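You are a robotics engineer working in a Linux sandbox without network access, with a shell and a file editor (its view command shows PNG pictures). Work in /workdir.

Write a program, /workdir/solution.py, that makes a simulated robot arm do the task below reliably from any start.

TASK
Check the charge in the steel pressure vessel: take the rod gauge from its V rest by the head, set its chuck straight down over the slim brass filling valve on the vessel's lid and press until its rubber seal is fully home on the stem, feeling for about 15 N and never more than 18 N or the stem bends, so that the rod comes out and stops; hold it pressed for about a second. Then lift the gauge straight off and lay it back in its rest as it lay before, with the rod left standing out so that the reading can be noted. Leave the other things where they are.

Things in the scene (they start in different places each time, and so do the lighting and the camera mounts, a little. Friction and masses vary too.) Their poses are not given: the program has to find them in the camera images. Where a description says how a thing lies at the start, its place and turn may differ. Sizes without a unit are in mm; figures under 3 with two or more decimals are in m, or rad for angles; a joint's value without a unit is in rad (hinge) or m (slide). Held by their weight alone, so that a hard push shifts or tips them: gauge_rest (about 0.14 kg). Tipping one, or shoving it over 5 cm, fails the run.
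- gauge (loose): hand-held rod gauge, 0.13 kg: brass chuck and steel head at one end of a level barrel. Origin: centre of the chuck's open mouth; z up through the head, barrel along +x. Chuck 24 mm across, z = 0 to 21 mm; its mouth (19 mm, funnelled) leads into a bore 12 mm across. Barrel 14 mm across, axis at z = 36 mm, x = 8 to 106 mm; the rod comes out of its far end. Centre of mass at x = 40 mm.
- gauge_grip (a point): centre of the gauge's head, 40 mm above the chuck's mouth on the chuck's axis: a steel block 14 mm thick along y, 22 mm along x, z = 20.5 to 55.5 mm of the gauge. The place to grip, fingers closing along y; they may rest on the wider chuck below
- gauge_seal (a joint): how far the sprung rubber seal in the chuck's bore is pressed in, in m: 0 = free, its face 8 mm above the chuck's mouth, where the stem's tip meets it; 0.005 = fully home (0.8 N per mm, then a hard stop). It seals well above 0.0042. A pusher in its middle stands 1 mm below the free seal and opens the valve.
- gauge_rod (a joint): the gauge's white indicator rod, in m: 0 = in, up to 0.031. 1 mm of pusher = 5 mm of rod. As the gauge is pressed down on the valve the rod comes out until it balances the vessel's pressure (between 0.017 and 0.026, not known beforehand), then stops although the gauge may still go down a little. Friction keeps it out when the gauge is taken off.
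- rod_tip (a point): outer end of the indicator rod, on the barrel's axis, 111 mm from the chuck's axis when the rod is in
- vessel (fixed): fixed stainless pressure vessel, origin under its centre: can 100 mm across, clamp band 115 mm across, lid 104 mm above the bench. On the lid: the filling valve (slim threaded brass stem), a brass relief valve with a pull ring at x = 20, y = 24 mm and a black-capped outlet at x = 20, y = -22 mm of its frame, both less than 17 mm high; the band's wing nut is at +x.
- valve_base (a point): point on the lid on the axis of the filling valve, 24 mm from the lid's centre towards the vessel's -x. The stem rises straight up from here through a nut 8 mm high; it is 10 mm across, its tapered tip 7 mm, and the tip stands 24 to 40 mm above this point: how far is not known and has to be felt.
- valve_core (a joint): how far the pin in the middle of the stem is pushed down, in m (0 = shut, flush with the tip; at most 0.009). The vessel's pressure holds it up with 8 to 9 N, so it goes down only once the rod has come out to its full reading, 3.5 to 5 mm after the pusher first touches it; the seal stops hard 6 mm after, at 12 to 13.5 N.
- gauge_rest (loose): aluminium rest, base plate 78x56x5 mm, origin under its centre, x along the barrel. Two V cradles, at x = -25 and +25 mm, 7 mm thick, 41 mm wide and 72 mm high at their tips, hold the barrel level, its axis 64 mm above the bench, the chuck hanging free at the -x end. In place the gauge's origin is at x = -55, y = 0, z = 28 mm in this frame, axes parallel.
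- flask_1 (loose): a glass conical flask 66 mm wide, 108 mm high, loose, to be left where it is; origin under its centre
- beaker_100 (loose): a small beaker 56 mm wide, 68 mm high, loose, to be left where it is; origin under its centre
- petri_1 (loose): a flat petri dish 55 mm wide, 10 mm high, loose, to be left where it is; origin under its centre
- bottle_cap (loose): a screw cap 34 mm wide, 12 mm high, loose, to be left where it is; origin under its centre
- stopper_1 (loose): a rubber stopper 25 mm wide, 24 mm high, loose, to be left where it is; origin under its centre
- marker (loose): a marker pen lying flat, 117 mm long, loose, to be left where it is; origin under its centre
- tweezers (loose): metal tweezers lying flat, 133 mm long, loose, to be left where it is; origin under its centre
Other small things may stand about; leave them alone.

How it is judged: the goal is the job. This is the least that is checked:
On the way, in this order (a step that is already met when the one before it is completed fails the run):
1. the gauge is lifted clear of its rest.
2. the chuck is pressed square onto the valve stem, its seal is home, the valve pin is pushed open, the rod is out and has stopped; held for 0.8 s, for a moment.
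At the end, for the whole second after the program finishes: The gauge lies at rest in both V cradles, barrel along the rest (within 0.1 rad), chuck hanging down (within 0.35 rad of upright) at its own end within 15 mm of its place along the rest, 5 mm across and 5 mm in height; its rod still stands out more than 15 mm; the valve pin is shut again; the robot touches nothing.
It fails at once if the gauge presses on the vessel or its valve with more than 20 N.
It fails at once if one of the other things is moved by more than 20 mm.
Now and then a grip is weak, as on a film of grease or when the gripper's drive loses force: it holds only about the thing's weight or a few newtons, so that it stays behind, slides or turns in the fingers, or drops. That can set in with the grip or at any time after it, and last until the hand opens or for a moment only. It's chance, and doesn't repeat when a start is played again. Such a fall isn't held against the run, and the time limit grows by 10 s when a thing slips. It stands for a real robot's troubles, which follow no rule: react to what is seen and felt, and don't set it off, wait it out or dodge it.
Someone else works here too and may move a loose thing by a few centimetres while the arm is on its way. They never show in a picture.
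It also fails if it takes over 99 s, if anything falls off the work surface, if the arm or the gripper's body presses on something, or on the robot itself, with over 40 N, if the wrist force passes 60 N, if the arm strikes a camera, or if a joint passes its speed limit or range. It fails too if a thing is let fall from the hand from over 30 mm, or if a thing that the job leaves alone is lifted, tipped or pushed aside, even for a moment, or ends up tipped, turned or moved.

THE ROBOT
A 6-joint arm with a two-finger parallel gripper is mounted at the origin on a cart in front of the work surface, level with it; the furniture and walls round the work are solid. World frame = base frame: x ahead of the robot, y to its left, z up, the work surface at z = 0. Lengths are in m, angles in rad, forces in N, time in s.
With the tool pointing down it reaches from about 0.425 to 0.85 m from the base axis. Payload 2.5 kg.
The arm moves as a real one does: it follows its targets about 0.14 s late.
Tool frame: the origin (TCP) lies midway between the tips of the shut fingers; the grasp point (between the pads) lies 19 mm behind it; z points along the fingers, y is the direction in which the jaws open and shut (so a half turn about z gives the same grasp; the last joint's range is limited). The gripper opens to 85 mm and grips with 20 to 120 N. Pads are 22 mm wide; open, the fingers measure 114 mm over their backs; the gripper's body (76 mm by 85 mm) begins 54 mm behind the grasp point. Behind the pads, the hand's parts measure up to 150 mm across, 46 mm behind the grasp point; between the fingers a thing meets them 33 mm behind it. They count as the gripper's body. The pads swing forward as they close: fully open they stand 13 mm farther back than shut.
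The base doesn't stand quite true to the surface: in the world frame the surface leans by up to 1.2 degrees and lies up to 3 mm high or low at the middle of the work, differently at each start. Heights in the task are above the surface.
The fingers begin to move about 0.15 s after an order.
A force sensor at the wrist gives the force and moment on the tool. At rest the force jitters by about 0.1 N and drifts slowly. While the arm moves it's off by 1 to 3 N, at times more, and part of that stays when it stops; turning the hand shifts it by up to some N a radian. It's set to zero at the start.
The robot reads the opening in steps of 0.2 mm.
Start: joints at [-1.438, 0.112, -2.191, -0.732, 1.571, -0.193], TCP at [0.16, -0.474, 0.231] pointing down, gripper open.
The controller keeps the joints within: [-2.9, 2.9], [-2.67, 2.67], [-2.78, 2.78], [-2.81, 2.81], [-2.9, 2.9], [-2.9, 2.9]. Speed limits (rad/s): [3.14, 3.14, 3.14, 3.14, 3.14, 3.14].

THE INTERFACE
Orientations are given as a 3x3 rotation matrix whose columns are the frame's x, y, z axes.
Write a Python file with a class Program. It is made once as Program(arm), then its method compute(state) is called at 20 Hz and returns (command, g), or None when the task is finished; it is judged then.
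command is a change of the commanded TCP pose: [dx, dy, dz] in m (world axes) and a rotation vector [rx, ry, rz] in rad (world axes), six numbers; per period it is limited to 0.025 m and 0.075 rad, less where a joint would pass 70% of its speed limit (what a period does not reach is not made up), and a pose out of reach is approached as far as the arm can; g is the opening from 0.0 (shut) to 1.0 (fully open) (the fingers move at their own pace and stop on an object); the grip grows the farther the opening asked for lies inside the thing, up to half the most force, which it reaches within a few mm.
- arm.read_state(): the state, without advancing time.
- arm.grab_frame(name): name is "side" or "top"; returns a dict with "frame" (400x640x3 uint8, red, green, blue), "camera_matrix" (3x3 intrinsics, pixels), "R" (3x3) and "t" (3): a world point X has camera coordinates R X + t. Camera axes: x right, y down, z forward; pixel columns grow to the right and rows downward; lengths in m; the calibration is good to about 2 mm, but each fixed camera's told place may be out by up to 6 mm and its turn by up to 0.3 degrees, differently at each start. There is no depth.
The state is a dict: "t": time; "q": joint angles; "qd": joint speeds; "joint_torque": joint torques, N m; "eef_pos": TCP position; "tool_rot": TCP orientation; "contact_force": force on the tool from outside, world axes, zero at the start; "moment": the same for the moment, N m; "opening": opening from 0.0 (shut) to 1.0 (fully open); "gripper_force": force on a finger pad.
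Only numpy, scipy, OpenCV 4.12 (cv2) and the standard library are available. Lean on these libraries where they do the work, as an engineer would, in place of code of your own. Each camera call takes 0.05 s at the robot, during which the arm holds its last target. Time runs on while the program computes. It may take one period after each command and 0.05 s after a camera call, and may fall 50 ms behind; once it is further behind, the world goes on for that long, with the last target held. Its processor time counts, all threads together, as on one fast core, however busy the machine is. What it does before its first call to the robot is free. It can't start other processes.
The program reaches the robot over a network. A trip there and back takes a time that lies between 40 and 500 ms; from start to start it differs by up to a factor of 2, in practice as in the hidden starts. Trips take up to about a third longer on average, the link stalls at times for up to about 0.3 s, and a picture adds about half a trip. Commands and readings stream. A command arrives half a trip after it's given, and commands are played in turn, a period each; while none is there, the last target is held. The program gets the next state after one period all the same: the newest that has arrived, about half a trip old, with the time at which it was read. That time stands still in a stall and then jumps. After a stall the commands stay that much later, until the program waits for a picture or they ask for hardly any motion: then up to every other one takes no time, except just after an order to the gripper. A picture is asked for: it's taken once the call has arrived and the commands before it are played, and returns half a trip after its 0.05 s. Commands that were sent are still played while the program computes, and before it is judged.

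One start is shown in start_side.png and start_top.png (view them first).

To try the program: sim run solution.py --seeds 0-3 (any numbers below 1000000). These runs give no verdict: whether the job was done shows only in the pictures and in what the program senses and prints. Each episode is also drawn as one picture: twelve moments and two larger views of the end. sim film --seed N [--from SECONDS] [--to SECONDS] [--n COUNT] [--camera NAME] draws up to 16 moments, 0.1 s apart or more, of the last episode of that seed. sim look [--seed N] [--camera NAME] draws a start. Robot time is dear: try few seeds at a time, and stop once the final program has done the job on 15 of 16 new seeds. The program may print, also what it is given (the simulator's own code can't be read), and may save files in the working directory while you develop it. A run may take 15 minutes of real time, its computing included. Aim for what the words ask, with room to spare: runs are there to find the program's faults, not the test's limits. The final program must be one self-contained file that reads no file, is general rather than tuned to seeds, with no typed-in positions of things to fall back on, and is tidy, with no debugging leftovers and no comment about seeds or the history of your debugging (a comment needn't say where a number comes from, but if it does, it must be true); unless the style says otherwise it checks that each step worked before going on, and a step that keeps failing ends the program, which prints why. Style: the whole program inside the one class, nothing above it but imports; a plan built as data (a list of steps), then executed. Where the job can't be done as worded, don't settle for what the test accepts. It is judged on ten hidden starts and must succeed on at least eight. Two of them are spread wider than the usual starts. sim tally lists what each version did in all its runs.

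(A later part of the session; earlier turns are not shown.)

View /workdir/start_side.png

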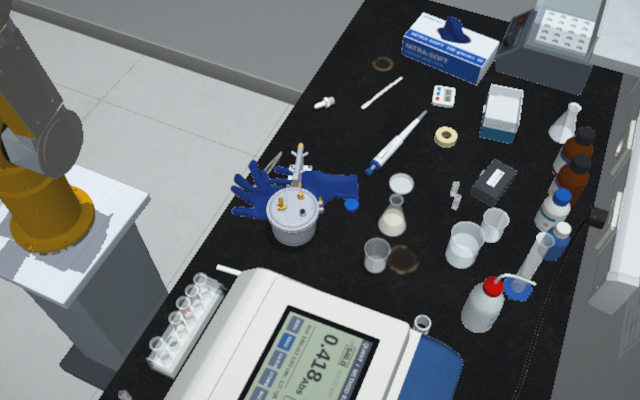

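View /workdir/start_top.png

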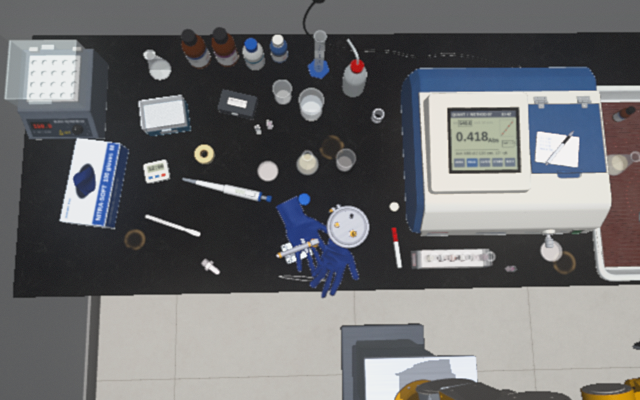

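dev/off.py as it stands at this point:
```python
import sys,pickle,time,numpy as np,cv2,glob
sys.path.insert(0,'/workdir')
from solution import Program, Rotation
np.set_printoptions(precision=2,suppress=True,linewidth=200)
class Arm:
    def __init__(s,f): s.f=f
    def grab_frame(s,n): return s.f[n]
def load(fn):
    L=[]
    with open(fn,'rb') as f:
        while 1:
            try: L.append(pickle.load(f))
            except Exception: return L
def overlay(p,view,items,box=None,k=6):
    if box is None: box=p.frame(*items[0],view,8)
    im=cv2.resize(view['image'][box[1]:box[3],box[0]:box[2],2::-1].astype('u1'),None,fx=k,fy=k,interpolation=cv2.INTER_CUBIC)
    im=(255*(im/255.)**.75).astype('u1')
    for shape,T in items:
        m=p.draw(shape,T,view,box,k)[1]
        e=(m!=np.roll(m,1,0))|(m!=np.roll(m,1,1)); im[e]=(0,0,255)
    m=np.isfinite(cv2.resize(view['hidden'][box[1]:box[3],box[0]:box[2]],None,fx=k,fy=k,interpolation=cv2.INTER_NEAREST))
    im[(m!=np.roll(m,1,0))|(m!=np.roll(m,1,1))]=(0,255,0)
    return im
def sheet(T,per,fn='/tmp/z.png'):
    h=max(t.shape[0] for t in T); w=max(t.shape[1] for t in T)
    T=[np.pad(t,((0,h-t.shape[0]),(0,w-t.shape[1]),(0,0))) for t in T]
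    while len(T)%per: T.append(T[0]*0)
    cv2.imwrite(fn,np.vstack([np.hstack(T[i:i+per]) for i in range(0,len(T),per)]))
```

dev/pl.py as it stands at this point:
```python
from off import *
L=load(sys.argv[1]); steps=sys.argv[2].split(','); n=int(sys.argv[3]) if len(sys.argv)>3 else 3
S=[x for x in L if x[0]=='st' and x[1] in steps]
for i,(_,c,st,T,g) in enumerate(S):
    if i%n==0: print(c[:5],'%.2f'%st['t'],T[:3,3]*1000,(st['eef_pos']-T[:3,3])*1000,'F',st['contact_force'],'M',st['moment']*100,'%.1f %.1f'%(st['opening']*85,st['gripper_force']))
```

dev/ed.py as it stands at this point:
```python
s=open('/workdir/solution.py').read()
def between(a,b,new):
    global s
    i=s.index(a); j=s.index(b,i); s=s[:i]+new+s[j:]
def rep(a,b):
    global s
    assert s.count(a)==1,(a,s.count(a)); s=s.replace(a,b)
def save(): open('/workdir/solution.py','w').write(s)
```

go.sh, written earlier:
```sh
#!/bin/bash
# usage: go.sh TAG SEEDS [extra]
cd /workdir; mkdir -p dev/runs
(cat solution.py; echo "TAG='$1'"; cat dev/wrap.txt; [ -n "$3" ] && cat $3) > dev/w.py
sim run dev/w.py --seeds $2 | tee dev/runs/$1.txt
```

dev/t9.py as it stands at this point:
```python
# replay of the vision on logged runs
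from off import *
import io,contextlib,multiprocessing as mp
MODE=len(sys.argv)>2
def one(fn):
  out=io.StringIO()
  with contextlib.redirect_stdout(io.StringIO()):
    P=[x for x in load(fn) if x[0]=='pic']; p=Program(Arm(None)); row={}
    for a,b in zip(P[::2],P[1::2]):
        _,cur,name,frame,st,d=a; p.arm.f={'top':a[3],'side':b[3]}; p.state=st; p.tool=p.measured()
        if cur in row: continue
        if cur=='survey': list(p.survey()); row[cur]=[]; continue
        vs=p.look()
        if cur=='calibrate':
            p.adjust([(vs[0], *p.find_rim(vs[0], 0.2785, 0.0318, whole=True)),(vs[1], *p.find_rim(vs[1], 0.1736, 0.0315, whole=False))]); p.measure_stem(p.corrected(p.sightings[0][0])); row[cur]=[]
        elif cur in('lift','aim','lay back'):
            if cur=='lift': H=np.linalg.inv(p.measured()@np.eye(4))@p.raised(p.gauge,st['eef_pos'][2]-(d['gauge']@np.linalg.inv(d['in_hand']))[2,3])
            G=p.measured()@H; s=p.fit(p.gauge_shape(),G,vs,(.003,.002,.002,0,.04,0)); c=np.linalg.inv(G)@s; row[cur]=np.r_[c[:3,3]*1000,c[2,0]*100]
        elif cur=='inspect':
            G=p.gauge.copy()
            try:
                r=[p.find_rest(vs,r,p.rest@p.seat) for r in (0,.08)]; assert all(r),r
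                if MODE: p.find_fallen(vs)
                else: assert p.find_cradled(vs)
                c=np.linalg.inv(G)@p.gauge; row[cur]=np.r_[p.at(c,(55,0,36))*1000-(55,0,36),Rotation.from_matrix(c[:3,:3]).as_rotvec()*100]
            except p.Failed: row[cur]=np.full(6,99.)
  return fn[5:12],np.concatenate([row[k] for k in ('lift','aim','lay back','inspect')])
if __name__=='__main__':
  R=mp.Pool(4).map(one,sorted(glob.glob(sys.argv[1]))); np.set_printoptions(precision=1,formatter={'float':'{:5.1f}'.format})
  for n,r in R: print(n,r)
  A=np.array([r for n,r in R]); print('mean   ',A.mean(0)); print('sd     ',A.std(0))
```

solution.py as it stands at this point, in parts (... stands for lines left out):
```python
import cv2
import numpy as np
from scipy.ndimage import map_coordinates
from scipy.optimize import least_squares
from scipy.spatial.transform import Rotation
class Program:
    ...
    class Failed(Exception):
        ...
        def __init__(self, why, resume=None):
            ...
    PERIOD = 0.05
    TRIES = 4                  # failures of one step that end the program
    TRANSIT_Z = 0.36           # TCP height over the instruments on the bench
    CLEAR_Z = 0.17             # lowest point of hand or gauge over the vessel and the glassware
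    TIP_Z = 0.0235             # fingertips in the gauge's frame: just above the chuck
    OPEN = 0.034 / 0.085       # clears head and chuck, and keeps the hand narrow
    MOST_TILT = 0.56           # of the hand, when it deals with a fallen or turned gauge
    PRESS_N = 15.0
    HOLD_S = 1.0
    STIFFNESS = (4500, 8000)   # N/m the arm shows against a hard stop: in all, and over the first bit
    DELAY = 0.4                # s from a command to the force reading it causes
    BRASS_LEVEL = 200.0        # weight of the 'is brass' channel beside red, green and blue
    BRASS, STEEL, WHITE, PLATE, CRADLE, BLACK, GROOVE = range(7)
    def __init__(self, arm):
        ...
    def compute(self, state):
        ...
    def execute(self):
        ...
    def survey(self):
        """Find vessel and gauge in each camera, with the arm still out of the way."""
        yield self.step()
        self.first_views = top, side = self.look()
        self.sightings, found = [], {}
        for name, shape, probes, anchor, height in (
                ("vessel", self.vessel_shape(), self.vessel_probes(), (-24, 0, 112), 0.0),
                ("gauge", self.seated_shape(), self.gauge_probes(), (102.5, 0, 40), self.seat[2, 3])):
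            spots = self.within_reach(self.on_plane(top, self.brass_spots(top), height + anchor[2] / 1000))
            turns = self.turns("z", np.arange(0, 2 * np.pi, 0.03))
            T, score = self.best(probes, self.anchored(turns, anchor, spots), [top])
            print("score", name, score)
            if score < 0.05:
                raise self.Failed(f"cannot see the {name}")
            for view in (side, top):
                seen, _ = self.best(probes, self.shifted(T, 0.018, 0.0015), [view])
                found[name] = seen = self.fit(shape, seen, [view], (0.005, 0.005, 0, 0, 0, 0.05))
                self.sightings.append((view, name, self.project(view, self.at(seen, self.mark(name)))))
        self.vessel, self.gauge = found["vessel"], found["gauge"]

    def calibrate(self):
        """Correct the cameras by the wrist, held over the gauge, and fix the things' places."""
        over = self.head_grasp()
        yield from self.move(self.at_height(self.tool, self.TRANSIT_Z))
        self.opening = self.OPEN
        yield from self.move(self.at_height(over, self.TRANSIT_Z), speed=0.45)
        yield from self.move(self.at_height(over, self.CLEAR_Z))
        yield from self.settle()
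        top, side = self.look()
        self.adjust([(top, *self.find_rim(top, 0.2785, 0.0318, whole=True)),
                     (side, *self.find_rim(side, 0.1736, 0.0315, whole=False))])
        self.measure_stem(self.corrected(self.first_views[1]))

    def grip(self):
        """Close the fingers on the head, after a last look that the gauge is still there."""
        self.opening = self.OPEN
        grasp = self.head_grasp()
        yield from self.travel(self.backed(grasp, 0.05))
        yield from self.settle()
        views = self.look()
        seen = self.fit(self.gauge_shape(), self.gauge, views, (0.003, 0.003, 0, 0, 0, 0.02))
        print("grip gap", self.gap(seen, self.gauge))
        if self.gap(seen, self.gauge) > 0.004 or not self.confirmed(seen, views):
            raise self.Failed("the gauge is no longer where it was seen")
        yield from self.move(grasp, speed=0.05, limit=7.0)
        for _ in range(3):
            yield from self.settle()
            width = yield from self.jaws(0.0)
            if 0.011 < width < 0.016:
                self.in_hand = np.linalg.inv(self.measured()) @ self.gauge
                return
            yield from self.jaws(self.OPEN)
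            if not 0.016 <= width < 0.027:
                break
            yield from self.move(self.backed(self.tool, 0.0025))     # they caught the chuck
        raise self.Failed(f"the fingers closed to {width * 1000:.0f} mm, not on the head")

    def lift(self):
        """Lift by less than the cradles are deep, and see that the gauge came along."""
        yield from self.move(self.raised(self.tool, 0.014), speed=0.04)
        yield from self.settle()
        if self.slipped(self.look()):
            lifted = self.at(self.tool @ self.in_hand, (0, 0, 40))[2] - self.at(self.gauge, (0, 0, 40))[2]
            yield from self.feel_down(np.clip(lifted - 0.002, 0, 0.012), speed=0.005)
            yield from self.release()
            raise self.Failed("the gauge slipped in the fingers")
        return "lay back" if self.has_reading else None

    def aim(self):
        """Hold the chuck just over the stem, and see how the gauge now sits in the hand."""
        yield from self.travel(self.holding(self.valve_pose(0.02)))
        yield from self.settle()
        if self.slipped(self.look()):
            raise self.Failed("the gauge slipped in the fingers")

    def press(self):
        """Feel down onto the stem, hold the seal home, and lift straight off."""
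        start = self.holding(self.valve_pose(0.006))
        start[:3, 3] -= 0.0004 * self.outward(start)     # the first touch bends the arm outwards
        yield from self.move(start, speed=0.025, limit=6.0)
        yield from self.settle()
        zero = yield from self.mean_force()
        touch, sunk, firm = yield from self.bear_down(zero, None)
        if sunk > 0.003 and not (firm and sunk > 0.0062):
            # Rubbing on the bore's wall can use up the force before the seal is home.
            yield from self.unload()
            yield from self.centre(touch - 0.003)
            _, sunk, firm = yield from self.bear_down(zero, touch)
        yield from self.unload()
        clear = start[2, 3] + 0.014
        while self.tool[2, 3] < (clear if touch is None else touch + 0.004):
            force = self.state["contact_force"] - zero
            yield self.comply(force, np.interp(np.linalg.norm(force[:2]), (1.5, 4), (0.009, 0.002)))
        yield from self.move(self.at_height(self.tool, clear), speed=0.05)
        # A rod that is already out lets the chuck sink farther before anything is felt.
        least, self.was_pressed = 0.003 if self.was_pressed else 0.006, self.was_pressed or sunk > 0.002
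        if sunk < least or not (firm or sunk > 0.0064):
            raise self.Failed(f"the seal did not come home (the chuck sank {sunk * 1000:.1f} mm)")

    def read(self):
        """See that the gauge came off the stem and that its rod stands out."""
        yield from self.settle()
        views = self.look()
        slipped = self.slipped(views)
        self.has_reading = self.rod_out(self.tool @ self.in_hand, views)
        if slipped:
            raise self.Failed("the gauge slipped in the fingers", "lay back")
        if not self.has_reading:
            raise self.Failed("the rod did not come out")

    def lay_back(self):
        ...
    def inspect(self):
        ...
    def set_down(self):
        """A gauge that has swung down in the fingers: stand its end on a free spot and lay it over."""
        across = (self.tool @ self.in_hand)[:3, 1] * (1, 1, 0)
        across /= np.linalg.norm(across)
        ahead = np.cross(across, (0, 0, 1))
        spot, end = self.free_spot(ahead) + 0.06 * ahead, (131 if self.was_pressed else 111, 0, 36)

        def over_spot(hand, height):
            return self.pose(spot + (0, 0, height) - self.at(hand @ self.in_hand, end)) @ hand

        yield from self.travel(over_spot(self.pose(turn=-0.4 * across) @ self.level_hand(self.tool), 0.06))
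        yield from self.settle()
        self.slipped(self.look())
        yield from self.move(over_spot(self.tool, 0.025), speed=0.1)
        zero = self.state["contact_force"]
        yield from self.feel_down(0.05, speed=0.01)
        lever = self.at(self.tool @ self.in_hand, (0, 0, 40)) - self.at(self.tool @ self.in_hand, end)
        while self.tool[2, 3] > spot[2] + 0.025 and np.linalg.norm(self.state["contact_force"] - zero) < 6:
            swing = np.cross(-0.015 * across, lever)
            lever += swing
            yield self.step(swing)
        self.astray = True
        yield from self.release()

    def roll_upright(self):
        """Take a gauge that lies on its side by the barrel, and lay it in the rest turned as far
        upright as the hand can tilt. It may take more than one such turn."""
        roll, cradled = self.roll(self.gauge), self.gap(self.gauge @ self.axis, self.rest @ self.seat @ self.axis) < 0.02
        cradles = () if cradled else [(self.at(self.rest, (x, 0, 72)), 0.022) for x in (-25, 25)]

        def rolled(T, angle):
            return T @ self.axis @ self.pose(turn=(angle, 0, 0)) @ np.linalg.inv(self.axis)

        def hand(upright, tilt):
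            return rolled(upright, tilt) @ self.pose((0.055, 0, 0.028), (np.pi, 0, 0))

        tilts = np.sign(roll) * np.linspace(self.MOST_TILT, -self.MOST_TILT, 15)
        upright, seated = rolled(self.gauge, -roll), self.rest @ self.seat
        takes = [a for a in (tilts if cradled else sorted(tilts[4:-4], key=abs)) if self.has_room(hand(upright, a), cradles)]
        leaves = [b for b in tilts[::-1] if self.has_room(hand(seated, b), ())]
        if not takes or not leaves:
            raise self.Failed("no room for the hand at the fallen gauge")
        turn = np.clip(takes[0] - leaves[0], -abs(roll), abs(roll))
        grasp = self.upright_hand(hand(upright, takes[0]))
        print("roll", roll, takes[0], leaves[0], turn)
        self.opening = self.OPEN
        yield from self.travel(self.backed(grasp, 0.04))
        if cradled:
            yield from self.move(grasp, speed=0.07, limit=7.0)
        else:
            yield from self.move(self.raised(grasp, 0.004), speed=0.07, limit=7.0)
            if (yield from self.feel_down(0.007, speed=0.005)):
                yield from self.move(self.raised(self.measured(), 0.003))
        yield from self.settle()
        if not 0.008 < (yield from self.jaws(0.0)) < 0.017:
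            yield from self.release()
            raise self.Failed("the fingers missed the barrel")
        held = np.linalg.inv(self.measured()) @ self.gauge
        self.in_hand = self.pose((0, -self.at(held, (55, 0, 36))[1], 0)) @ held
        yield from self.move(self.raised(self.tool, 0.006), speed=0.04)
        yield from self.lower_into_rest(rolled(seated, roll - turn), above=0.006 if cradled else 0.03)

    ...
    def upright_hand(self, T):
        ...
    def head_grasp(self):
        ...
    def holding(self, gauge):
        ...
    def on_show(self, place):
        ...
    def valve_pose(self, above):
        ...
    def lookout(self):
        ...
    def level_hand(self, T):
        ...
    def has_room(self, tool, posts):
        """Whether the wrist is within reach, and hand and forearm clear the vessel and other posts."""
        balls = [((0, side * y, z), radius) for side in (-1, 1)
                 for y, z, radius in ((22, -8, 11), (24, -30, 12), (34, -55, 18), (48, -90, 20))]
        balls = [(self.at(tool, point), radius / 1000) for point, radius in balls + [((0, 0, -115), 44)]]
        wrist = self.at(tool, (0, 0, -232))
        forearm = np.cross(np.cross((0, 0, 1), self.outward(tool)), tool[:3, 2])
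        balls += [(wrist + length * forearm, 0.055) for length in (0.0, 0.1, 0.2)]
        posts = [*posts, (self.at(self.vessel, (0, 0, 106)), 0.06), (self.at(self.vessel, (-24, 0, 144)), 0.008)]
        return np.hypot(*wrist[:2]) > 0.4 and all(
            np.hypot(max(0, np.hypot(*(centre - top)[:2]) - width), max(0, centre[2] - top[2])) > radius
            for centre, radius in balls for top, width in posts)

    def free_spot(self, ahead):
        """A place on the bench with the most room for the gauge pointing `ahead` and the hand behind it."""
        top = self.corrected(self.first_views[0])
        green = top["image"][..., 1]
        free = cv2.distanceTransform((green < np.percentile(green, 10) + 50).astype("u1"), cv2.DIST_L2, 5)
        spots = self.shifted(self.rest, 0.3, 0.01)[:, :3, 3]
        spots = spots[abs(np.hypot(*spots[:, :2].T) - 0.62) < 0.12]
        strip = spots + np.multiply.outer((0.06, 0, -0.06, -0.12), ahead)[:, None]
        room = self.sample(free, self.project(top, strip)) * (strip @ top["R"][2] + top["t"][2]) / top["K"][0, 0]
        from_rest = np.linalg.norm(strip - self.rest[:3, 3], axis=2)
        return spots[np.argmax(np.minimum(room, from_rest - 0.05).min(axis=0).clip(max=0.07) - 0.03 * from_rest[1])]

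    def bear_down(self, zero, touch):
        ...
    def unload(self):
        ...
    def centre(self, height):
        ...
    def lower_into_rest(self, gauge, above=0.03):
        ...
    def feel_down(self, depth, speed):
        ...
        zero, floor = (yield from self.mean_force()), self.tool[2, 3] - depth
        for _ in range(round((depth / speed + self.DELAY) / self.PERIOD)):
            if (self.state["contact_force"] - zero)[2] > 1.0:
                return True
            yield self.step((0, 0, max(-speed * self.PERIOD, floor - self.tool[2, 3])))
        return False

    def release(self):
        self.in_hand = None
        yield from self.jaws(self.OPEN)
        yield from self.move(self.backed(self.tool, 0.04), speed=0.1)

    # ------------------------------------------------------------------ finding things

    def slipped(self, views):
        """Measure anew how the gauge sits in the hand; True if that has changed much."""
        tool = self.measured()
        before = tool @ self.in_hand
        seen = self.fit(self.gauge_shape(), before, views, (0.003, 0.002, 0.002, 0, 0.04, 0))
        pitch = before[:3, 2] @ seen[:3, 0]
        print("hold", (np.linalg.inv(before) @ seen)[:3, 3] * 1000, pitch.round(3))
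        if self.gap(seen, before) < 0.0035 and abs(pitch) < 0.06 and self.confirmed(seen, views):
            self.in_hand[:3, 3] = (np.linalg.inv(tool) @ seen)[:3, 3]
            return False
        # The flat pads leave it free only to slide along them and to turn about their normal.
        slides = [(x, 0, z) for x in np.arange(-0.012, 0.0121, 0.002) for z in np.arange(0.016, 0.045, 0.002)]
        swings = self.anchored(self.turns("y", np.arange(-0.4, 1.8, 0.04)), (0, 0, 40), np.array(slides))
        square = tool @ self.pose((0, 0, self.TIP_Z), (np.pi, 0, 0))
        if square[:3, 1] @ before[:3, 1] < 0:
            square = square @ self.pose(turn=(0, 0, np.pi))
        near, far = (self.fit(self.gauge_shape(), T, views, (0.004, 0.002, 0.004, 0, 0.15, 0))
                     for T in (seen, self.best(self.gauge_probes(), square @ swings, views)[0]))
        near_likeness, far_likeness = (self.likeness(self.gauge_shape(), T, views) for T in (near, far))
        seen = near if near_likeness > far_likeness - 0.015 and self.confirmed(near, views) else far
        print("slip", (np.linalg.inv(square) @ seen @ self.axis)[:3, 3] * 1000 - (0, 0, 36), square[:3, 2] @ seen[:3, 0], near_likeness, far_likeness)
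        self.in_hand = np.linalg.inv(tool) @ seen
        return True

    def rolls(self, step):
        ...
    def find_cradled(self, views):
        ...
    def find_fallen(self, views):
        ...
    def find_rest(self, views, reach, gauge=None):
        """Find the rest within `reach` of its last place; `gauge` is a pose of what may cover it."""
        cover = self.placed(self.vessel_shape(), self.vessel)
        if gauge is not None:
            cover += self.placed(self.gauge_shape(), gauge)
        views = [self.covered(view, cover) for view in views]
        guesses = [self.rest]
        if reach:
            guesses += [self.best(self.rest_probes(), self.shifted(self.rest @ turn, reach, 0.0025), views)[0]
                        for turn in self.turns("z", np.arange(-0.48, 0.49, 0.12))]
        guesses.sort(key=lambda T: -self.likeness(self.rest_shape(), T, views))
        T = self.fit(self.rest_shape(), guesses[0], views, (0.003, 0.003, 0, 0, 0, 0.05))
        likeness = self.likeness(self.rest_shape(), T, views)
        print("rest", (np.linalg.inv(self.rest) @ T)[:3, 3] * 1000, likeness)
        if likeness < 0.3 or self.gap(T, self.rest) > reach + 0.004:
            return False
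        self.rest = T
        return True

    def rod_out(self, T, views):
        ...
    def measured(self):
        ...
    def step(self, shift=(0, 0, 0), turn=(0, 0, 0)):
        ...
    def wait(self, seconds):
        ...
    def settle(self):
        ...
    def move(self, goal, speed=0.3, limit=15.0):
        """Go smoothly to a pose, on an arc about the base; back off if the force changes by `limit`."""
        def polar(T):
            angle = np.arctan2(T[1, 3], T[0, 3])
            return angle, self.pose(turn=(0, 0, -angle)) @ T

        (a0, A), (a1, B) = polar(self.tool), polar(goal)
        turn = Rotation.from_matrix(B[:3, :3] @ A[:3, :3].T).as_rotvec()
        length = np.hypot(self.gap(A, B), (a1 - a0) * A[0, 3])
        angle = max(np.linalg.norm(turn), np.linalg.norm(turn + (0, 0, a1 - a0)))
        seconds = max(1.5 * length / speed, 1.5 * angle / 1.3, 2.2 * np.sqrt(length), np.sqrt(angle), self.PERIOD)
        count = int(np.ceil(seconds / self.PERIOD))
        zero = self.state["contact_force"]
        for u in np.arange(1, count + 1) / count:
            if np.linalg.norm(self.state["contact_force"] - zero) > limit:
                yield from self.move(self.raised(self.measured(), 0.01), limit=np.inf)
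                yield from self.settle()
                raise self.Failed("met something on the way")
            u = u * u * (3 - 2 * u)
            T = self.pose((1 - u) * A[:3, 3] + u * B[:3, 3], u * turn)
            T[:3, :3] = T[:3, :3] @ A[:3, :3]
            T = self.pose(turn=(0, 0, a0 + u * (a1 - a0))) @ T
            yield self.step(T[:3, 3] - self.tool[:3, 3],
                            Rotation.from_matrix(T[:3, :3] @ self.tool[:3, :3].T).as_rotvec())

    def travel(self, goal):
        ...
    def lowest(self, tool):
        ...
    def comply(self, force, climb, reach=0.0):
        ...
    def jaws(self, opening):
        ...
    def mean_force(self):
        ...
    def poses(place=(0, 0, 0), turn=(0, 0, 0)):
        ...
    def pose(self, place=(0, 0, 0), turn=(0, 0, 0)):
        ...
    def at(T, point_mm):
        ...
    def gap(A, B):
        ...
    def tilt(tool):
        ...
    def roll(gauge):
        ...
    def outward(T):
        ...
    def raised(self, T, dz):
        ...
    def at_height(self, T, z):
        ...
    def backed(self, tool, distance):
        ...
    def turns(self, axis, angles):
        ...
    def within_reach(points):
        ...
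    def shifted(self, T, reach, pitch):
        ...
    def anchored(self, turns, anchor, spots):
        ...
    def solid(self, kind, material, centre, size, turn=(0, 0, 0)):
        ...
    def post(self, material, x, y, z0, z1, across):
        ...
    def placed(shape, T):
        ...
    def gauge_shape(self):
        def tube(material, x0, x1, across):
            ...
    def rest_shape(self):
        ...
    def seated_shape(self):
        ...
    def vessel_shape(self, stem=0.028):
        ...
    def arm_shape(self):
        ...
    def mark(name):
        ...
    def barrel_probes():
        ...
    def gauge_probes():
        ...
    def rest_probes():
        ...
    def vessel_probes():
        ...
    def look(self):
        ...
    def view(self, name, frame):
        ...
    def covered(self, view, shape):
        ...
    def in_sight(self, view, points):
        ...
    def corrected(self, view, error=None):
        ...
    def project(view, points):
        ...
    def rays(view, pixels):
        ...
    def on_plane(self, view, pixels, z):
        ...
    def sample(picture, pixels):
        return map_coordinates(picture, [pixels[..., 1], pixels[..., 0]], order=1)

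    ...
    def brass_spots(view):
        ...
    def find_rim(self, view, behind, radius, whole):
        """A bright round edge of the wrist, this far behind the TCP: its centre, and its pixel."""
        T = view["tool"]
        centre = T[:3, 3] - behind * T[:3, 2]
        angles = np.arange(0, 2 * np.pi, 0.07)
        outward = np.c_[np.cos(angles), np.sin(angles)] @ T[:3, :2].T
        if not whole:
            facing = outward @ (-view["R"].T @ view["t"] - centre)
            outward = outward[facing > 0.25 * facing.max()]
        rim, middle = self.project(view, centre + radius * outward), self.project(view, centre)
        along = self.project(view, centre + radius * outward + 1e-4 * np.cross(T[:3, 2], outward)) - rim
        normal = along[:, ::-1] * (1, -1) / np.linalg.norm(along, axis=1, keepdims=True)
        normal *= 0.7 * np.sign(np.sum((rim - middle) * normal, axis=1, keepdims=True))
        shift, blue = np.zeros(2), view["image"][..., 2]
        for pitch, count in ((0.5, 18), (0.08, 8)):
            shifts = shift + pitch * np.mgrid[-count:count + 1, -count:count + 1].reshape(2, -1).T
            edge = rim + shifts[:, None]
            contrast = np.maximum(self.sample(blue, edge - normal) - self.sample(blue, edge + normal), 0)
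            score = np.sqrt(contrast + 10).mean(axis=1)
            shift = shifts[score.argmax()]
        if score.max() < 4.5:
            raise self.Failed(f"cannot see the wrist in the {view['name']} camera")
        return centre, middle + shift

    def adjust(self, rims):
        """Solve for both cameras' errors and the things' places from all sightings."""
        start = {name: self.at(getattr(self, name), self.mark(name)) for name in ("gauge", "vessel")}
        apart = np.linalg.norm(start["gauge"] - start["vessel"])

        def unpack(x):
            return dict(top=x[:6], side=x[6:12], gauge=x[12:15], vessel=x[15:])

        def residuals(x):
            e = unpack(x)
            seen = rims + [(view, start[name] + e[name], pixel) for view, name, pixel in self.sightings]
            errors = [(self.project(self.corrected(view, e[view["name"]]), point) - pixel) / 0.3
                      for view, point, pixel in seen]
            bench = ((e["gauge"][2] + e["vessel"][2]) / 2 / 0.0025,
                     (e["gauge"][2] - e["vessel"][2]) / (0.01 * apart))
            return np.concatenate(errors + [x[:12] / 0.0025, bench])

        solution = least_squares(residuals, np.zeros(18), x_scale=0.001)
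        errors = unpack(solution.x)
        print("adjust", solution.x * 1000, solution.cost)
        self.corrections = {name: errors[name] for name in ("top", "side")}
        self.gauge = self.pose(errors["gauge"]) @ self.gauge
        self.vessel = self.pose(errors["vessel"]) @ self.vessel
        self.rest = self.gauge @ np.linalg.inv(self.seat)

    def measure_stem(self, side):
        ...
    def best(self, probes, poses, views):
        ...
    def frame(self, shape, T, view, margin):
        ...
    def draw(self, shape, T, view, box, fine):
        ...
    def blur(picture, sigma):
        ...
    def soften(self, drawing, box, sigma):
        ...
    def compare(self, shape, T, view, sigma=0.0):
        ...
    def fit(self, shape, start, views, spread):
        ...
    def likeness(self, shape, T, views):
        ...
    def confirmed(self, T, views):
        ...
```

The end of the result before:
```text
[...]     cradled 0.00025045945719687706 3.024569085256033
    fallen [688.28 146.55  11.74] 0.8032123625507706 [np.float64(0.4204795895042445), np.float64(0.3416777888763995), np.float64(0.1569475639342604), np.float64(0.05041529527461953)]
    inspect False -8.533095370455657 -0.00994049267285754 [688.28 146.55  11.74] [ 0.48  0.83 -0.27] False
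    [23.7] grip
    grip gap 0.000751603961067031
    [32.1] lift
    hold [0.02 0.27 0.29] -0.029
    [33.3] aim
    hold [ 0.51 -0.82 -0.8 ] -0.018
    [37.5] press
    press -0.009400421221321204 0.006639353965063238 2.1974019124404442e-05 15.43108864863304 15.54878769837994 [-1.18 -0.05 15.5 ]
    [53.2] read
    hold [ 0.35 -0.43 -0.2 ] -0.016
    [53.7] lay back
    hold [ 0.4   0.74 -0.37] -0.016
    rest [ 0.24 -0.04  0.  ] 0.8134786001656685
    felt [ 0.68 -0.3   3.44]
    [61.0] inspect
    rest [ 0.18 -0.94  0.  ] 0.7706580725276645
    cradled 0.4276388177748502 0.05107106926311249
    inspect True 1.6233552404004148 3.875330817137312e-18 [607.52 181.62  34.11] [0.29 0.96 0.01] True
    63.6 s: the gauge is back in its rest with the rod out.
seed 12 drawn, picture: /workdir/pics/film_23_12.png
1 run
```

```bash
cd /workdir/dev; python3 - <<'E'
s=open('inj_weak.txt').read()
i=s.index("            w=0.0115"); j=s.index("            self.look()")
s=s[:i]+'''            M0=self.state['moment'].copy(); n=0; w=0.0139; self.opening=w/.085
            yield from self.wait(.6)
            for i in range(200):
                w+=0.0000012; self.opening=w/0.085
                if i%8==0: print('w %.3f open %.2f f %.1f'%(w*1000,self.state['opening']*85,self.state['gripper_force']),(self.state['moment']-M0)*100)
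                n+=np.linalg.norm(self.state['moment']-M0)>0.035
                if n>5: break
                yield self.step()
'''+s[j:]
open('inj_weak.txt','w').write(s)
E
cd ..; dev/go.sh g 12 dev/inj_weak.txt | grep -v 'shown\|rod \[\|score\|adjust';  dev/go.sh h 13 dev/inj_drop.txt | grep -v 'shown\|rod \[\|score\|adjust'
```

```text
seed 12: ran (77.8 s, 1.23 s of it while the program computed)
  peaks (forces smoothed over 0.04 s; joint_speed as a share of its limit): {'wrist_N': 15.29, 'joint_speed': 0.27}
  printed:
    [0.0] survey
    /workdir/dev/runs/g_188ac8f3.pkl
    [0.0] calibrate
    stem 0.028000000000000008
    [6.2] grip
    grip gap 0.002051411265513766
    [11.1] lift
    hold [-1.81  0.23 -4.03] -0.064
    slip [ 0.85  0.09 -8.35] -0.02733167210663303 0.6669722138435489 0.6618340817649226
    16.1 s, lift: the gauge slipped in the fingers
    [16.1] inspect
    rest [-0.76 -0.58  0.  ] 0.7687866114122331
    cradled 0.39266293637312405 0.02958428216615035
    inspect True 2.2490486318089142 4.542932614496665e-19 [606.02 181.85  34.19] [0.29 0.96 0.01] False
    [18.6] grip
    grip gap 0.0006305110780446658
    [24.8] lift
    hold [0.09 0.19 0.23] -0.002
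    [25.9] aim
    w 13.901 open 13.99 f 1.1 [ 3.75 -1.52 -2.04]
    w 13.911 open 13.99 f 0.0 [ 6.58 -3.28 -0.  ]
    31.8 s, aim: the gauge left the hand
    [31.8] inspect
    rest [0.08 0.09 0.  ] 0.8005572001826389
    cradled 0.00025233948644103624 3.0130521700895767
    fallen [677.83 131.8   11.57] 0.8068297605895234 [np.float64(0.41922458859616235), np.float64(0.28238584081501095), np.float64(0.41148836509749226), np.float64(0.06395830528878989)]
    inspect False -25.229040141278748 -0.000852662865657888 [677.83 131.8   11.57] [ 0.49  0.83 -0.27] False
    [36.0] grip
    grip gap 0.0005712176257376362
    [44.2] lift
    hold [0.6  0.56 0.1 ] -0.019
    [45.2] aim
    hold [ 0.12 -1.17 -0.74] -0.014
    [49.5] press
    press -0.009614913850272494 0.006650822692171515 2.2936325419053993e-05 15.627283744062996 15.719131050232072 [-0.92 -0.7  15.64]
    [64.9] read
    hold [ 0.16 -0.41 -0.11] -0.009
    [65.4] lay back
    hold [ 0.48  0.72 -0.43] -0.014
    rest [0.48 0.41 0.  ] 0.8131892606258448
    felt [ 0.55 -0.46  3.12]
    [73.2] inspect
    rest [-0.08 -1.1   0.  ] 0.7700987353886279
    cradled 0.44261637501956047 0.05847901577892517
    inspect True 1.205037271211129 -6.8600464436194895e-18 [607.01 180.98  34.2 ] [0.29 0.96 0.01] True
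    75.7 s: the gauge is back in its rest with the rod out.
seed 12 drawn, picture: /workdir/pics/film_24_12.png
1 run
seed 13: ran (30.88 s, 1.5 s of it while the program computed)
  peaks (forces smoothed over 0.04 s; joint_speed as a share of its limit): {'wrist_N': 2.6, 'joint_speed': 0.43}
  printed:
    [0.0] survey
    /workdir/dev/runs/h_953dfce5.pkl
    [0.0] calibrate
    stem 0.032000000000000015
    [6.0] grip
    grip gap 0.0026095739566195384
    [11.2] lift
    hold [ 3.15  0.49 -0.32] 0.015
    [12.2] aim
    17.2 s, aim: injected drop
    [17.2] inspect
    rest [-0.67  0.35  0.  ] 0.8239031975904246
    cradled 0.00023738762552240314 -3.134310860506016
    fallen [662.96 141.25  20.12] 0.8128730691851377 [np.float64(0.5137751455139334), np.float64(0.6329699627671398), np.float64(0.03715965139114913), np.float64(0.5585044436051134)]
    inspect False 16.430112172461765 -1.8536914151022268 [662.96 141.25  20.12] [ 0.2   0.98 -0.02] False
    [22.4] roll upright
    22.4 s, roll upright: no room for the hand at the fallen gauge
    [22.4] inspect
    rest [0.02 0.06 0.  ] 0.8234000835161978
    cradled 0.00023801962531950628 -3.1335022632208758
    fallen [662.7  141.39  21.26] 0.8090102164422137 [np.float64(0.4031156299579877), np.float64(0.6401044201636371), np.float64(0.03733535903235369), np.float64(0.5004760337908283)]
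    inspect False 16.398683818347692 -1.8783066335947374 [662.7  141.39  21.26] [ 0.2   0.98 -0.03] False
    [25.7] roll upright
    25.7 s, roll upright: no room for the hand at the fallen gauge
    [25.7] inspect
    rest [0.01 0.02 0.  ] 0.8243827061811886
    cradled 0.00023967080687176478 -3.133933367324527
    fallen [662.98 141.27  20.14] 0.8126672637755239 [np.float64(0.40110100183985514), np.float64(0.6342882844839891), np.float64(0.03744328579179356), np.float64(0.5602554024643486)]
    inspect False 16.376616395095745 -1.853831323305219 [662.98 141.27  20.14] [ 0.2   0.98 -0.02] False
    [27.2] roll upright
    27.2 s, roll upright: no room for the hand at the fallen gauge
    [27.2] inspect
    rest [0. 0. 0.] 0.8241375183125844
    cradled 0.00024003169313579494 -3.1350763423287487
    fallen [662.96 141.26  20.13] 0.8129410801553806 [np.float64(0.40299250964923156), np.float64(0.6395989448184298), np.float64(0.03735853118369688), np.float64(0.5601580870616447)]
    inspect False 16.365089735363547 -1.853704720868445 [662.96 141.26  20.13] [ 0.2   0.98 -0.02] False
    [28.7] roll upright
    28.7 s, roll upright: no room for the hand at the fallen gauge
    Giving up: 'roll upright' failed 4 times.
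seed 13 drawn, picture: /workdir/pics/film_25_13.png
1 run
```

```bash
cd /workdir/dev; python3 - <<'E'
from off import *
P=[x for x in load(glob.glob('runs/h_*.pkl')[0]) if x[0]=='pic']
a,b=P[-2:]; d=a[5]; print(d['rest'][:3,3],d['vessel'][:3,3],d['gauge'])
cv2.imwrite('/tmp/z.png',np.hstack([cv2.resize(a[3]['frame'][100:320,200:450,::-1],None,fx=3,fy=3),cv2.resize(b[3]['frame'][110:330,200:450,::-1],None,fx=3,fy=3)]))
E
python3 pl.py runs/g_*.pkl grip,lift 2 | awk '$2>10.3 && $2<16.2'
```

View /tmp/z.png

```text
[ 0.59  0.21 -0.  ] [0.4  0.45 0.  ] [[ 0.2   0.27 -0.94  0.66]
 [ 0.98 -0.08  0.18  0.14]
 [-0.02 -0.96 -0.28  0.02]
 [ 0.    0.    0.    1.  ]]
grip 10.39 [606.11 180.28  56.47] [-0.2   0.   -0.27] F [0.33 0.22 0.2 ] M [ 0.65  1.18 -0.1 ] 34.1 0.0
grip 10.49 [606.02 180.29  56.31] [0. 0. 0.] F [0.4  0.12 0.12] M [0.82 1.58 0.08] 34.1 0.0
grip 10.59 [606.02 180.29  56.31] [-0.01 -0.   -0.02] F [0.31 0.11 0.18] M [ 1.06  2.44 -0.84] 34.1 0.0
grip 10.68 [606.02 180.29  56.31] [-0.01  0.02  0.01] F [0.3  0.12 0.16] M [ 0.87  1.65 -1.18] 34.1 0.0
grip 10.79 [606.02 180.29  56.31] [-0.01  0.   -0.03] F [ 0.24 -0.08  0.21] M [ 1.08  2.16 -1.43] 34.1 0.0
grip 10.88 [606.02 180.29  56.31] [-0.14 -0.02 -0.28] F [ 0.09 -0.12 -0.07] M [ 2.71  2.86 -1.14] 24.4 0.0
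grip 10.99 [606.02 180.29  56.31] [-0.01 -0.01 -0.11] F [-0.02  0.02  0.64] M [3.48 8.86 2.  ] 13.0 61.6
grip 11.09 [606.02 180.29  56.31] [ 0.01 -0.01 -0.12] F [0.06 0.06 1.16] M [4.65 3.87 0.27] 13.0 61.8
lift 11.19 [606.02 180.29  57.53] [-0.   -0.02 -1.37] F [-0.06 -0.1   1.15] M [2.97 3.37 0.45] 13.0 61.8
lift 11.28 [606.02 180.29  60.52] [-0.06 -0.03 -4.45] F [0.58 0.07 0.26] M [ 3.2  -7.58 -2.13] 13.8 5.9
lift 11.39 [606.02 180.29  64.26] [-0.06 -0.05 -8.19] F [0.28 0.06 0.19] M [ 2.96 -6.62 -1.56] 13.8 3.0
lift 11.47 [606.02 180.29  67.75] [ -0.06  -0.06 -11.68] F [ 0.37 -0.09  0.23] M [ 1.58 -6.84 -2.23] 13.8 3.0
lift 11.58 [606.02 180.29  69.98] [ -0.18  -0.12 -12.46] F [0.07 0.2  0.26] M [-1.77 -0.25 -2.22] 13.8 2.8
lift 11.69 [606.02 180.29  70.31] [ 0.22  0.07 -8.45] F [-0.66  0.7  -0.45] M [ 2.01 11.42  2.29] 13.8 2.5
lift 11.79 [606.02 180.29  70.31] [ 0.61  0.1  -4.07] F [-0.44  0.37 -0.28] M [2.92 9.27 0.43] 13.8 2.1
lift 11.88 [606.02 180.29  70.31] [ 0.56  0.03 -1.31] F [ 0.1   0.27 -0.34] M [1.45 3.47 1.17] 13.8 2.9
lift 11.99 [606.02 180.29  70.31] [0.43 0.02 0.03] F [ 0.69  0.01 -0.05] M [-0.56 -4.6  -0.33] 13.8 3.0
lift 12.08 [606.02 180.29  70.31] [ 0.27 -0.04  0.02] F [ 0.8  -0.06  0.  ] M [  0.07 -10.89  -3.51] 13.8 3.0
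lift 13.00 [606.24 180.25  70.3 ] [-0.31 -0.05 -0.28] F [ 0.79 -0.01  0.18] M [ -1.   -10.42  -4.01] 13.8 3.1
lift 13.09 [606.24 180.25  70.3 ] [-0.34 -0.06 -0.3 ] F [ 0.8  -0.01  0.16] M [ -1.32 -11.13  -2.58] 13.8 3.1
lift 13.20 [606.24 180.25  70.3 ] [-0.33 -0.08 -0.31] F [0.78 0.   0.23] M [ -1.7  -12.04  -3.37] 13.8 3.1
lift 13.30 [606.24 180.25  70.3 ] [-0.34 -0.04 -0.3 ] F [0.82 0.09 0.12] M [ -2.88 -11.58  -4.32] 13.8 3.1
lift 13.40 [605.91 180.19  70.01] [0. 0. 0.] F [ 0.84 -0.03  0.17] M [ -0.82 -11.93  -2.72] 13.8 3.1
lift 13.50 [605.91 180.19  70.01] [-0.03 -0.01 -0.04] F [ 0.73 -0.01  0.13] M [ -1.47 -12.78  -3.13] 13.8 3.0
lift 13.60 [605.91 180.19  70.01] [ 0.01 -0.   -0.01] F [0.74 0.06 0.04] M [ -1.72 -11.56  -3.44] 13.8 3.0
lift 13.70 [605.91 180.19  69.76] [-0.    0.01  0.25] F [ 0.74 -0.05  0.19] M [ -2.52 -10.45  -4.09] 13.8 3.0
lift 13.79 [605.91 180.19  69.26] [0.01 0.01 0.74] F [ 0.79 -0.    0.11] M [ -2.03 -11.64  -3.77] 13.8 3.0
lift 13.89 [605.91 180.19  68.76] [-0.01 -0.01  1.22] F [0.73 0.03 0.29] M [ -1.85 -12.28  -3.75] 13.8 3.0
lift 13.99 [605.91 180.19  68.26] [ 0.01 -0.01  1.75] F [ 0.82 -0.03  0.21] M [  0.21 -12.7   -3.5 ] 13.8 3.0
lift 14.09 [605.91 180.19  67.76] [-0.01 -0.01  2.23] F [0.74 0.05 0.17] M [ -1.2  -12.78  -4.19] 13.8 3.0
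lift 14.20 [605.91 180.19  67.26] [0.01 0.01 2.6 ] F [0.93 0.03 0.32] M [-2.4  -9.41 -2.48] 13.8 3.0
lift 14.29 [605.91 180.19  66.76] [-0.01 -0.04  2.38] F [ 0.82 -0.25  0.45] M [ -3.56 -10.93  -2.46] 13.8 3.0
lift 14.40 [605.91 180.19  66.53] [-0.04 -0.15  1.74] F [ 0.68 -0.23  0.45] M [-2.73 -9.8  -2.91] 13.8 3.0
lift 14.50 [605.91 180.19  66.53] [-0.1  -0.16  1.02] F [0.55 0.01 0.45] M [ -0.79 -10.31  -3.53] 13.8 3.0
lift 14.60 [605.91 180.19  66.53] [-0.13 -0.1   0.44] F [ 0.72 -0.09  0.43] M [ -1.45 -10.13  -3.3 ] 13.8 3.0
lift 14.69 [605.91 180.19  66.53] [-0.19 -0.1   0.01] F [0.66 0.11 0.24] M [-2.05 -9.04 -2.46] 13.8 3.0
lift 14.79 [605.91 180.19  66.53] [-0.18 -0.11 -0.09] F [ 0.64 -0.09  0.46] M [-2.43 -5.02 -2.86] 13.8 3.0
lift 14.90 [605.91 180.19  66.53] [-0.16 -0.09 -0.08] F [ 0.51 -0.15  0.37] M [-2.55 -3.73 -3.17] 13.8 2.9
lift 15.00 [605.91 180.19  66.53] [-0.19 -0.11 -0.12] F [ 0.47 -0.19  0.35] M [-2.88 -2.94 -1.6 ] 13.8 2.9
lift 15.10 [605.91 180.19  66.53] [-0.16 -0.12 -0.08] F [ 0.55 -0.16  0.31] M [-3.02 -2.24 -3.73] 13.8 2.9
lift 15.19 [605.91 180.19  66.53] [-0.26 -0.03 -0.17] F [0.12 0.14 0.  ] M [ 1.01  1.27 -0.44] 23.5 0.0
lift 15.30 [605.91 180.19  66.53] [-0.23 -0.06 -0.15] F [ 0.19 -0.04  0.06] M [ 0.59  0.72 -0.16] 33.9 0.0
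lift 15.40 [605.91 180.19  66.53] [-0.25 -0.05 -0.18] F [ 0.25  0.05 -0.1 ] M [0.49 2.41 1.36] 34.1 0.0
lift 15.50 [605.91 180.19  69.49] [-0.26 -0.02 -3.13] F [0.18 0.34 0.04] M [-0.02  1.05 -1.33] 34.1 0.0
lift 15.60 [605.92 180.19  76.9 ] [ -0.2   -0.06 -10.51] F [0.21 0.17 0.03] M [-0.66  1.74 -0.57] 34.1 0.0
lift 15.70 [605.93 180.2   86.53] [ -0.06  -0.05 -20.03] F [0.2  0.14 0.2 ] M [ 1.09  1.12 -1.09] 34.1 0.0
lift 15.80 [605.93 180.2   96.16] [ -0.31  -0.11 -29.29] F [ 0.07  0.19 -0.94] M [-0.25  2.46 -1.18] 34.1 0.0
lift 15.90 [605.94 180.21 103.57] [ -0.27  -0.06 -31.34] F [ 0.49  0.36 -0.43] M [ 0.3  -0.32 -0.87] 34.1 0.0
lift 16.00 [605.94 180.21 106.53] [  0.26  -0.01 -24.7 ] F [1.13 0.7  0.46] M [ 0.81  0.47 -0.14] 34.1 0.0
```

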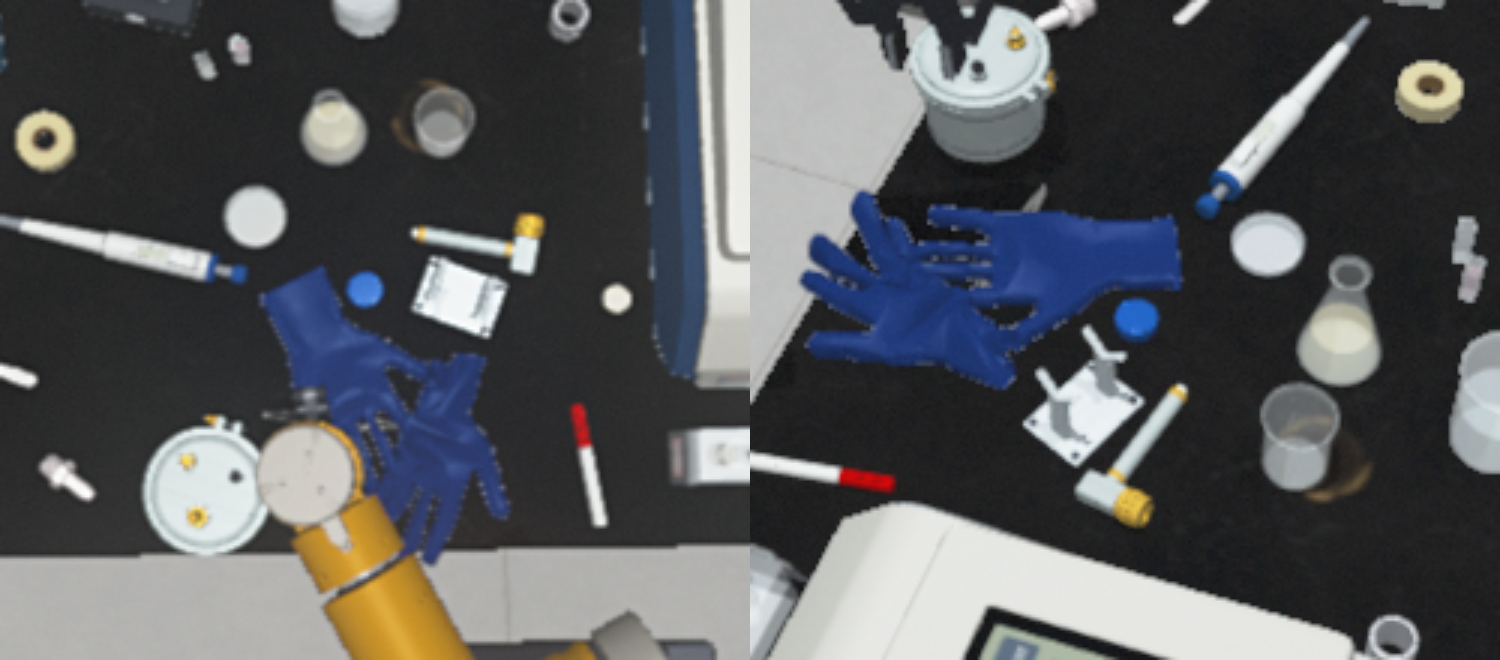

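```bash
cd /workdir/dev; python3 - <<'E'
from ed import *
# survey: the gauge need not lie exactly at its nominal place along the rest
rep('''                found[name] = seen = self.fit(shape, seen, [view], (0.005, 0.005, 0, 0, 0, 0.05))
''','''                seen = self.fit(shape, seen, [view], (0.005, 0.005, 0, 0, 0, 0.05))
                if name == "gauge":        # it may lie a little off its place along the rest
                    seen = self.fit(self.gauge_shape(), seen, [view], (0.004, 0.0005, 0, 0, 0, 0.005))
                found[name] = seen
''')
rep('''        self.adjust([(top, *self.find_rim(top, 0.2785, 0.0318, whole=True)),
                     (side, *self.find_rim(side, 0.1736, 0.0315, whole=False))])
        self.measure_stem(self.corrected(self.first_views[1]))
''','''        # The wrist's cap as seen from above, and the lower edge of its grey ring from the side.
        rims = self.find_rim(top, 0.2785, 0.0318, whole=True) + self.find_rim(side, 0.1736, 0.0315, whole=False)
        if not rims:
            raise self.Failed("cannot see the wrist")
        self.adjust(rims)
        self.first_views = [self.corrected(view) for view in self.first_views]
        self.measure_stem(self.first_views[1])
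        if self.find_rest(self.first_views, 0.0, self.gauge):
            self.seat[0, 3] = (np.linalg.inv(self.rest) @ self.gauge)[0, 3]
        print("seat", self.seat[0, 3])
''')
rep('''        top = self.corrected(self.first_views[0])
''','''        top = self.first_views[0]
''')
rep('''        if score.max() < 4.5:
            raise self.Failed(f"cannot see the wrist in the {view['name']} camera")
        return centre, middle + shift
''','''        return [(view, centre, middle + shift)] if score.max() > 5 else []
''')
rep('''"""A bright round edge of the wrist, this far behind the TCP: its centre, and its pixel."""''','''"""Sight a bright round edge this far behind the TCP: [(view, its centre, pixel)], or []."""''')
rep("[pixels[..., 1], pixels[..., 0]], order=1)","[pixels[..., 1], pixels[..., 0]], order=1, mode=\"nearest\")")
rep("x_scale=0.001)","x_scale=0.001, loss=\"huber\", f_scale=2.5)")
rep("> reach + 0.004:","> reach + 0.006:")

# pad force as a felt check
rep('''                self.in_hand = np.linalg.inv(self.measured()) @ self.gauge
                return
''','''                self.in_hand = np.linalg.inv(self.measured()) @ self.gauge
                return
''')
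rep('''        if self.slipped(self.look()):
            lifted''','''        if self.slipped(self.look()) or self.weak():
            lifted''')
rep('''        yield from self.travel(self.holding(self.valve_pose(0.02)))
        yield from self.settle()
        if self.slipped(self.look()):
''','''        yield from self.travel(self.holding(self.at_height(self.valve_pose(0.0), self.CLEAR_Z)))
        yield from self.settle()
        if self.slipped(self.look()) or self.weak():
''')
s=s.replace('"the gauge slipped in the fingers")','"the grip did not hold")').replace('"the gauge slipped in the fingers", "lay back"','"the grip did not hold", "lay back"')
import ed; ed.s=ed.s.replace('"the gauge slipped in the fingers"','"the grip did not hold"')
rep('''    def slipped(self''','''    def weak(self):
        return self.state["gripper_force"] < 20

    def slipped(self''')
rep("yield from self.move(start, speed=0.025, limit=6.0)","yield from self.move(start, speed=0.05, limit=6.0)")

# the press counts as done once the hold is over
between('''        yield from self.unload()
        clear =''','''    def read(self)''','''        # A rod that is already out lets the chuck sink farther before anything is felt.
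        self.has_reading = sunk > (0.003 if self.was_pressed else 0.006) and (firm or sunk > 0.0064)
        self.was_pressed = self.was_pressed or sunk > 0.002
        yield from self.unload()
        clear = start[2, 3] + 0.014
        while self.tool[2, 3] < (clear if touch is None else touch + 0.004):
            force = self.state["contact_force"] - zero
            yield self.comply(force, np.interp(np.linalg.norm(force[:2]), (1.5, 4), (0.009, 0.002)))
        yield from self.move(self.at_height(self.tool, clear), speed=0.05)
        if not self.has_reading:
            raise self.Failed(f"the seal did not come home (the chuck sank {sunk * 1000:.1f} mm)")

''')
rep('''        self.opening = self.OPEN
        yield from self.travel(self.lookout())
''','''        if self.in_hand is not None:
            return "lay back"
        self.opening = self.OPEN
        yield from self.travel(self.lookout())
''')
rep('''        across = (self.tool @ self.in_hand)[:3, 1] * (1, 1, 0)
        across /= np.linalg.norm(across)
        ahead = np.cross(across, (0, 0, 1))
''','''        hand = self.level_hand(self.tool)
        ahead = hand[:3, 0] * np.sign(self.in_hand[0, 0] + self.in_hand[0, 2])
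        across, droop = np.cross((0, 0, 1), ahead), np.arcsin(np.clip(self.in_hand[2, 0], 0, 1))
''')
rep("self.pose(turn=-0.4 * across) @ self.level_hand(self.tool), 0.06)","self.pose(turn=-min(droop, 0.4) * across) @ hand, 0.06)")
rep('''        def over_spot(hand, height):
            return self.pose(spot + (0, 0, height) - self.at(hand @ self.in_hand, end)) @ hand
''','''        def over_spot(tool, height):
            return self.pose(spot + (0, 0, height) - self.at(tool @ self.in_hand, end)) @ tool
''')

# a narrower, tilted hand at a fallen gauge
rep("(tilts if cradled else sorted(tilts[4:-4], key=abs))","(tilts if cradled else sorted(tilts, key=abs))")
rep('''        self.opening = self.OPEN
        yield from self.travel(self.backed(grasp, 0.04))
''','''        self.opening = self.NARROW
        yield from self.travel(self.backed(grasp, 0.04))
''')
rep("    MOST_TILT","    NARROW = 0.023 / 0.085     # the same for the barrel\n    MOST_TILT")
rep('''            yield from self.move(self.raised(grasp, 0.004), speed=0.07, limit=7.0)
            if (yield from self.feel_down(0.007, speed=0.005)):
                yield from self.move(self.raised(self.measured(), 0.003))
''','''            margin = 0.003 + 0.012 * abs(takes[0])        # a tilted hand's lower finger meets the bench early
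            yield from self.move(self.raised(grasp, margin), speed=0.07, limit=7.0)
            if (yield from self.feel_down(margin + 0.002, speed=0.004)):
                yield from self.move(self.raised(self.measured(), 0.001))
''')
rep('''            yield from self.release()
            raise self.Failed("the fingers missed the barrel")''','''            yield from self.release(self.NARROW)
            raise self.Failed("the fingers missed the barrel")''')
rep('''    def release(self):
        self.in_hand = None
        yield from self.jaws(self.OPEN)
''','''    def release(self, opening=OPEN):
        self.in_hand = None
        yield from self.jaws(opening)
''')
rep("((22, -8, 11), (24, -30, 12), (34, -55, 18), (48, -90, 20))","((15, -8, 9), (18, -30, 10), (27, -55, 15), (46, -90, 18))")
rep("[(self.at(self.rest, (x, 0, 72)), 0.022) for x in (-25, 25)]","[(self.at(self.rest, (x, y, 72)), 0.006) for x in (-25, 25) for y in (-15, 0, 15)]")

# turns never pass the last joint's ends
between('''        def polar(T):''','''        seconds =''','''        def polar(T):
            """Bearing, and the place and turn relative to it; the turn is from mid-range of the last joint."""
            bearing = np.arctan2(T[1, 3], T[0, 3])
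            T = self.pose(turn=(0, 0, -bearing)) @ T @ down
            return np.r_[bearing, T[:3, 3], Rotation.from_matrix(T[:3, :3]).as_rotvec()]

        down = self.pose(turn=(np.pi, 0, 0))
        start = polar(self.tool)
        change = polar(goal) - start
        length = np.linalg.norm(change[:4] * (start[1], 1, 1, 1))
        angle = max(np.linalg.norm(change[4:]), np.linalg.norm(change[4:] + (0, 0, change[0])))
''')
between('''            u = u * u * (3 - 2 * u)''','''            yield self.step(T[:3, 3]''','''            now = start + change * u * u * (3 - 2 * u)
            T = self.pose(turn=(0, 0, now[0])) @ self.pose(now[1:4], now[4:]) @ down
''')
save()
E
python3 - <<'E'
s=open('t9.py').read()
s=s.replace("p.adjust([(vs[0], *p.find_rim(vs[0], 0.2785, 0.0318, whole=True)),(vs[1], *p.find_rim(vs[1], 0.1736, 0.0315, whole=False))]); p.measure_stem(p.corrected(p.sightings[0][0])); row[cur]=[]",
"r=p.find_rim(vs[0], 0.2785, 0.0318, whole=True)+p.find_rim(vs[1], 0.1736, 0.0315, whole=False); assert len(r)==2; p.adjust(r); fv=[p.corrected(v) for v in p.first_views]; p.measure_stem(fv[1]); assert p.find_rest(fv,0,p.gauge); p.seat[0,3]=(np.linalg.inv(p.rest)@p.gauge)[0,3]; row[cur]=[p.seat[0,3]*1000+55]")
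s=s.replace("for k in ('lift','aim','lay back','inspect')","for k in ('calibrate','lift','aim')").replace("elif cur=='inspect'","elif cur=='xx'")
open('t9b.py','w').write(s)
E
OMP_NUM_THREADS=1 python3 t9b.py 'runs/[bcefh]_*.pkl' 2>&1 | tail -30
```

```text
multiprocessing.pool.RemoteTraceback: 
"""
Traceback (most recent call last):
  File "/workdir/dev/t9b.py", line 27, in one
    return fn[5:12],np.concatenate([row[k] for k in ('calibrate','lift','aim')])
                                    ~~~^^^
KeyError: 'aim'
"""

The above exception was the direct cause of the following exception:

Traceback (most recent call last):
  File "/workdir/dev/t9b.py", line 29, in <module>
    R=mp.Pool(4).map(one,sorted(glob.glob(sys.argv[1]))); np.set_printoptions(precision=1,formatter={'float':'{:5.1f}'.format})
KeyError: 'aim'
```

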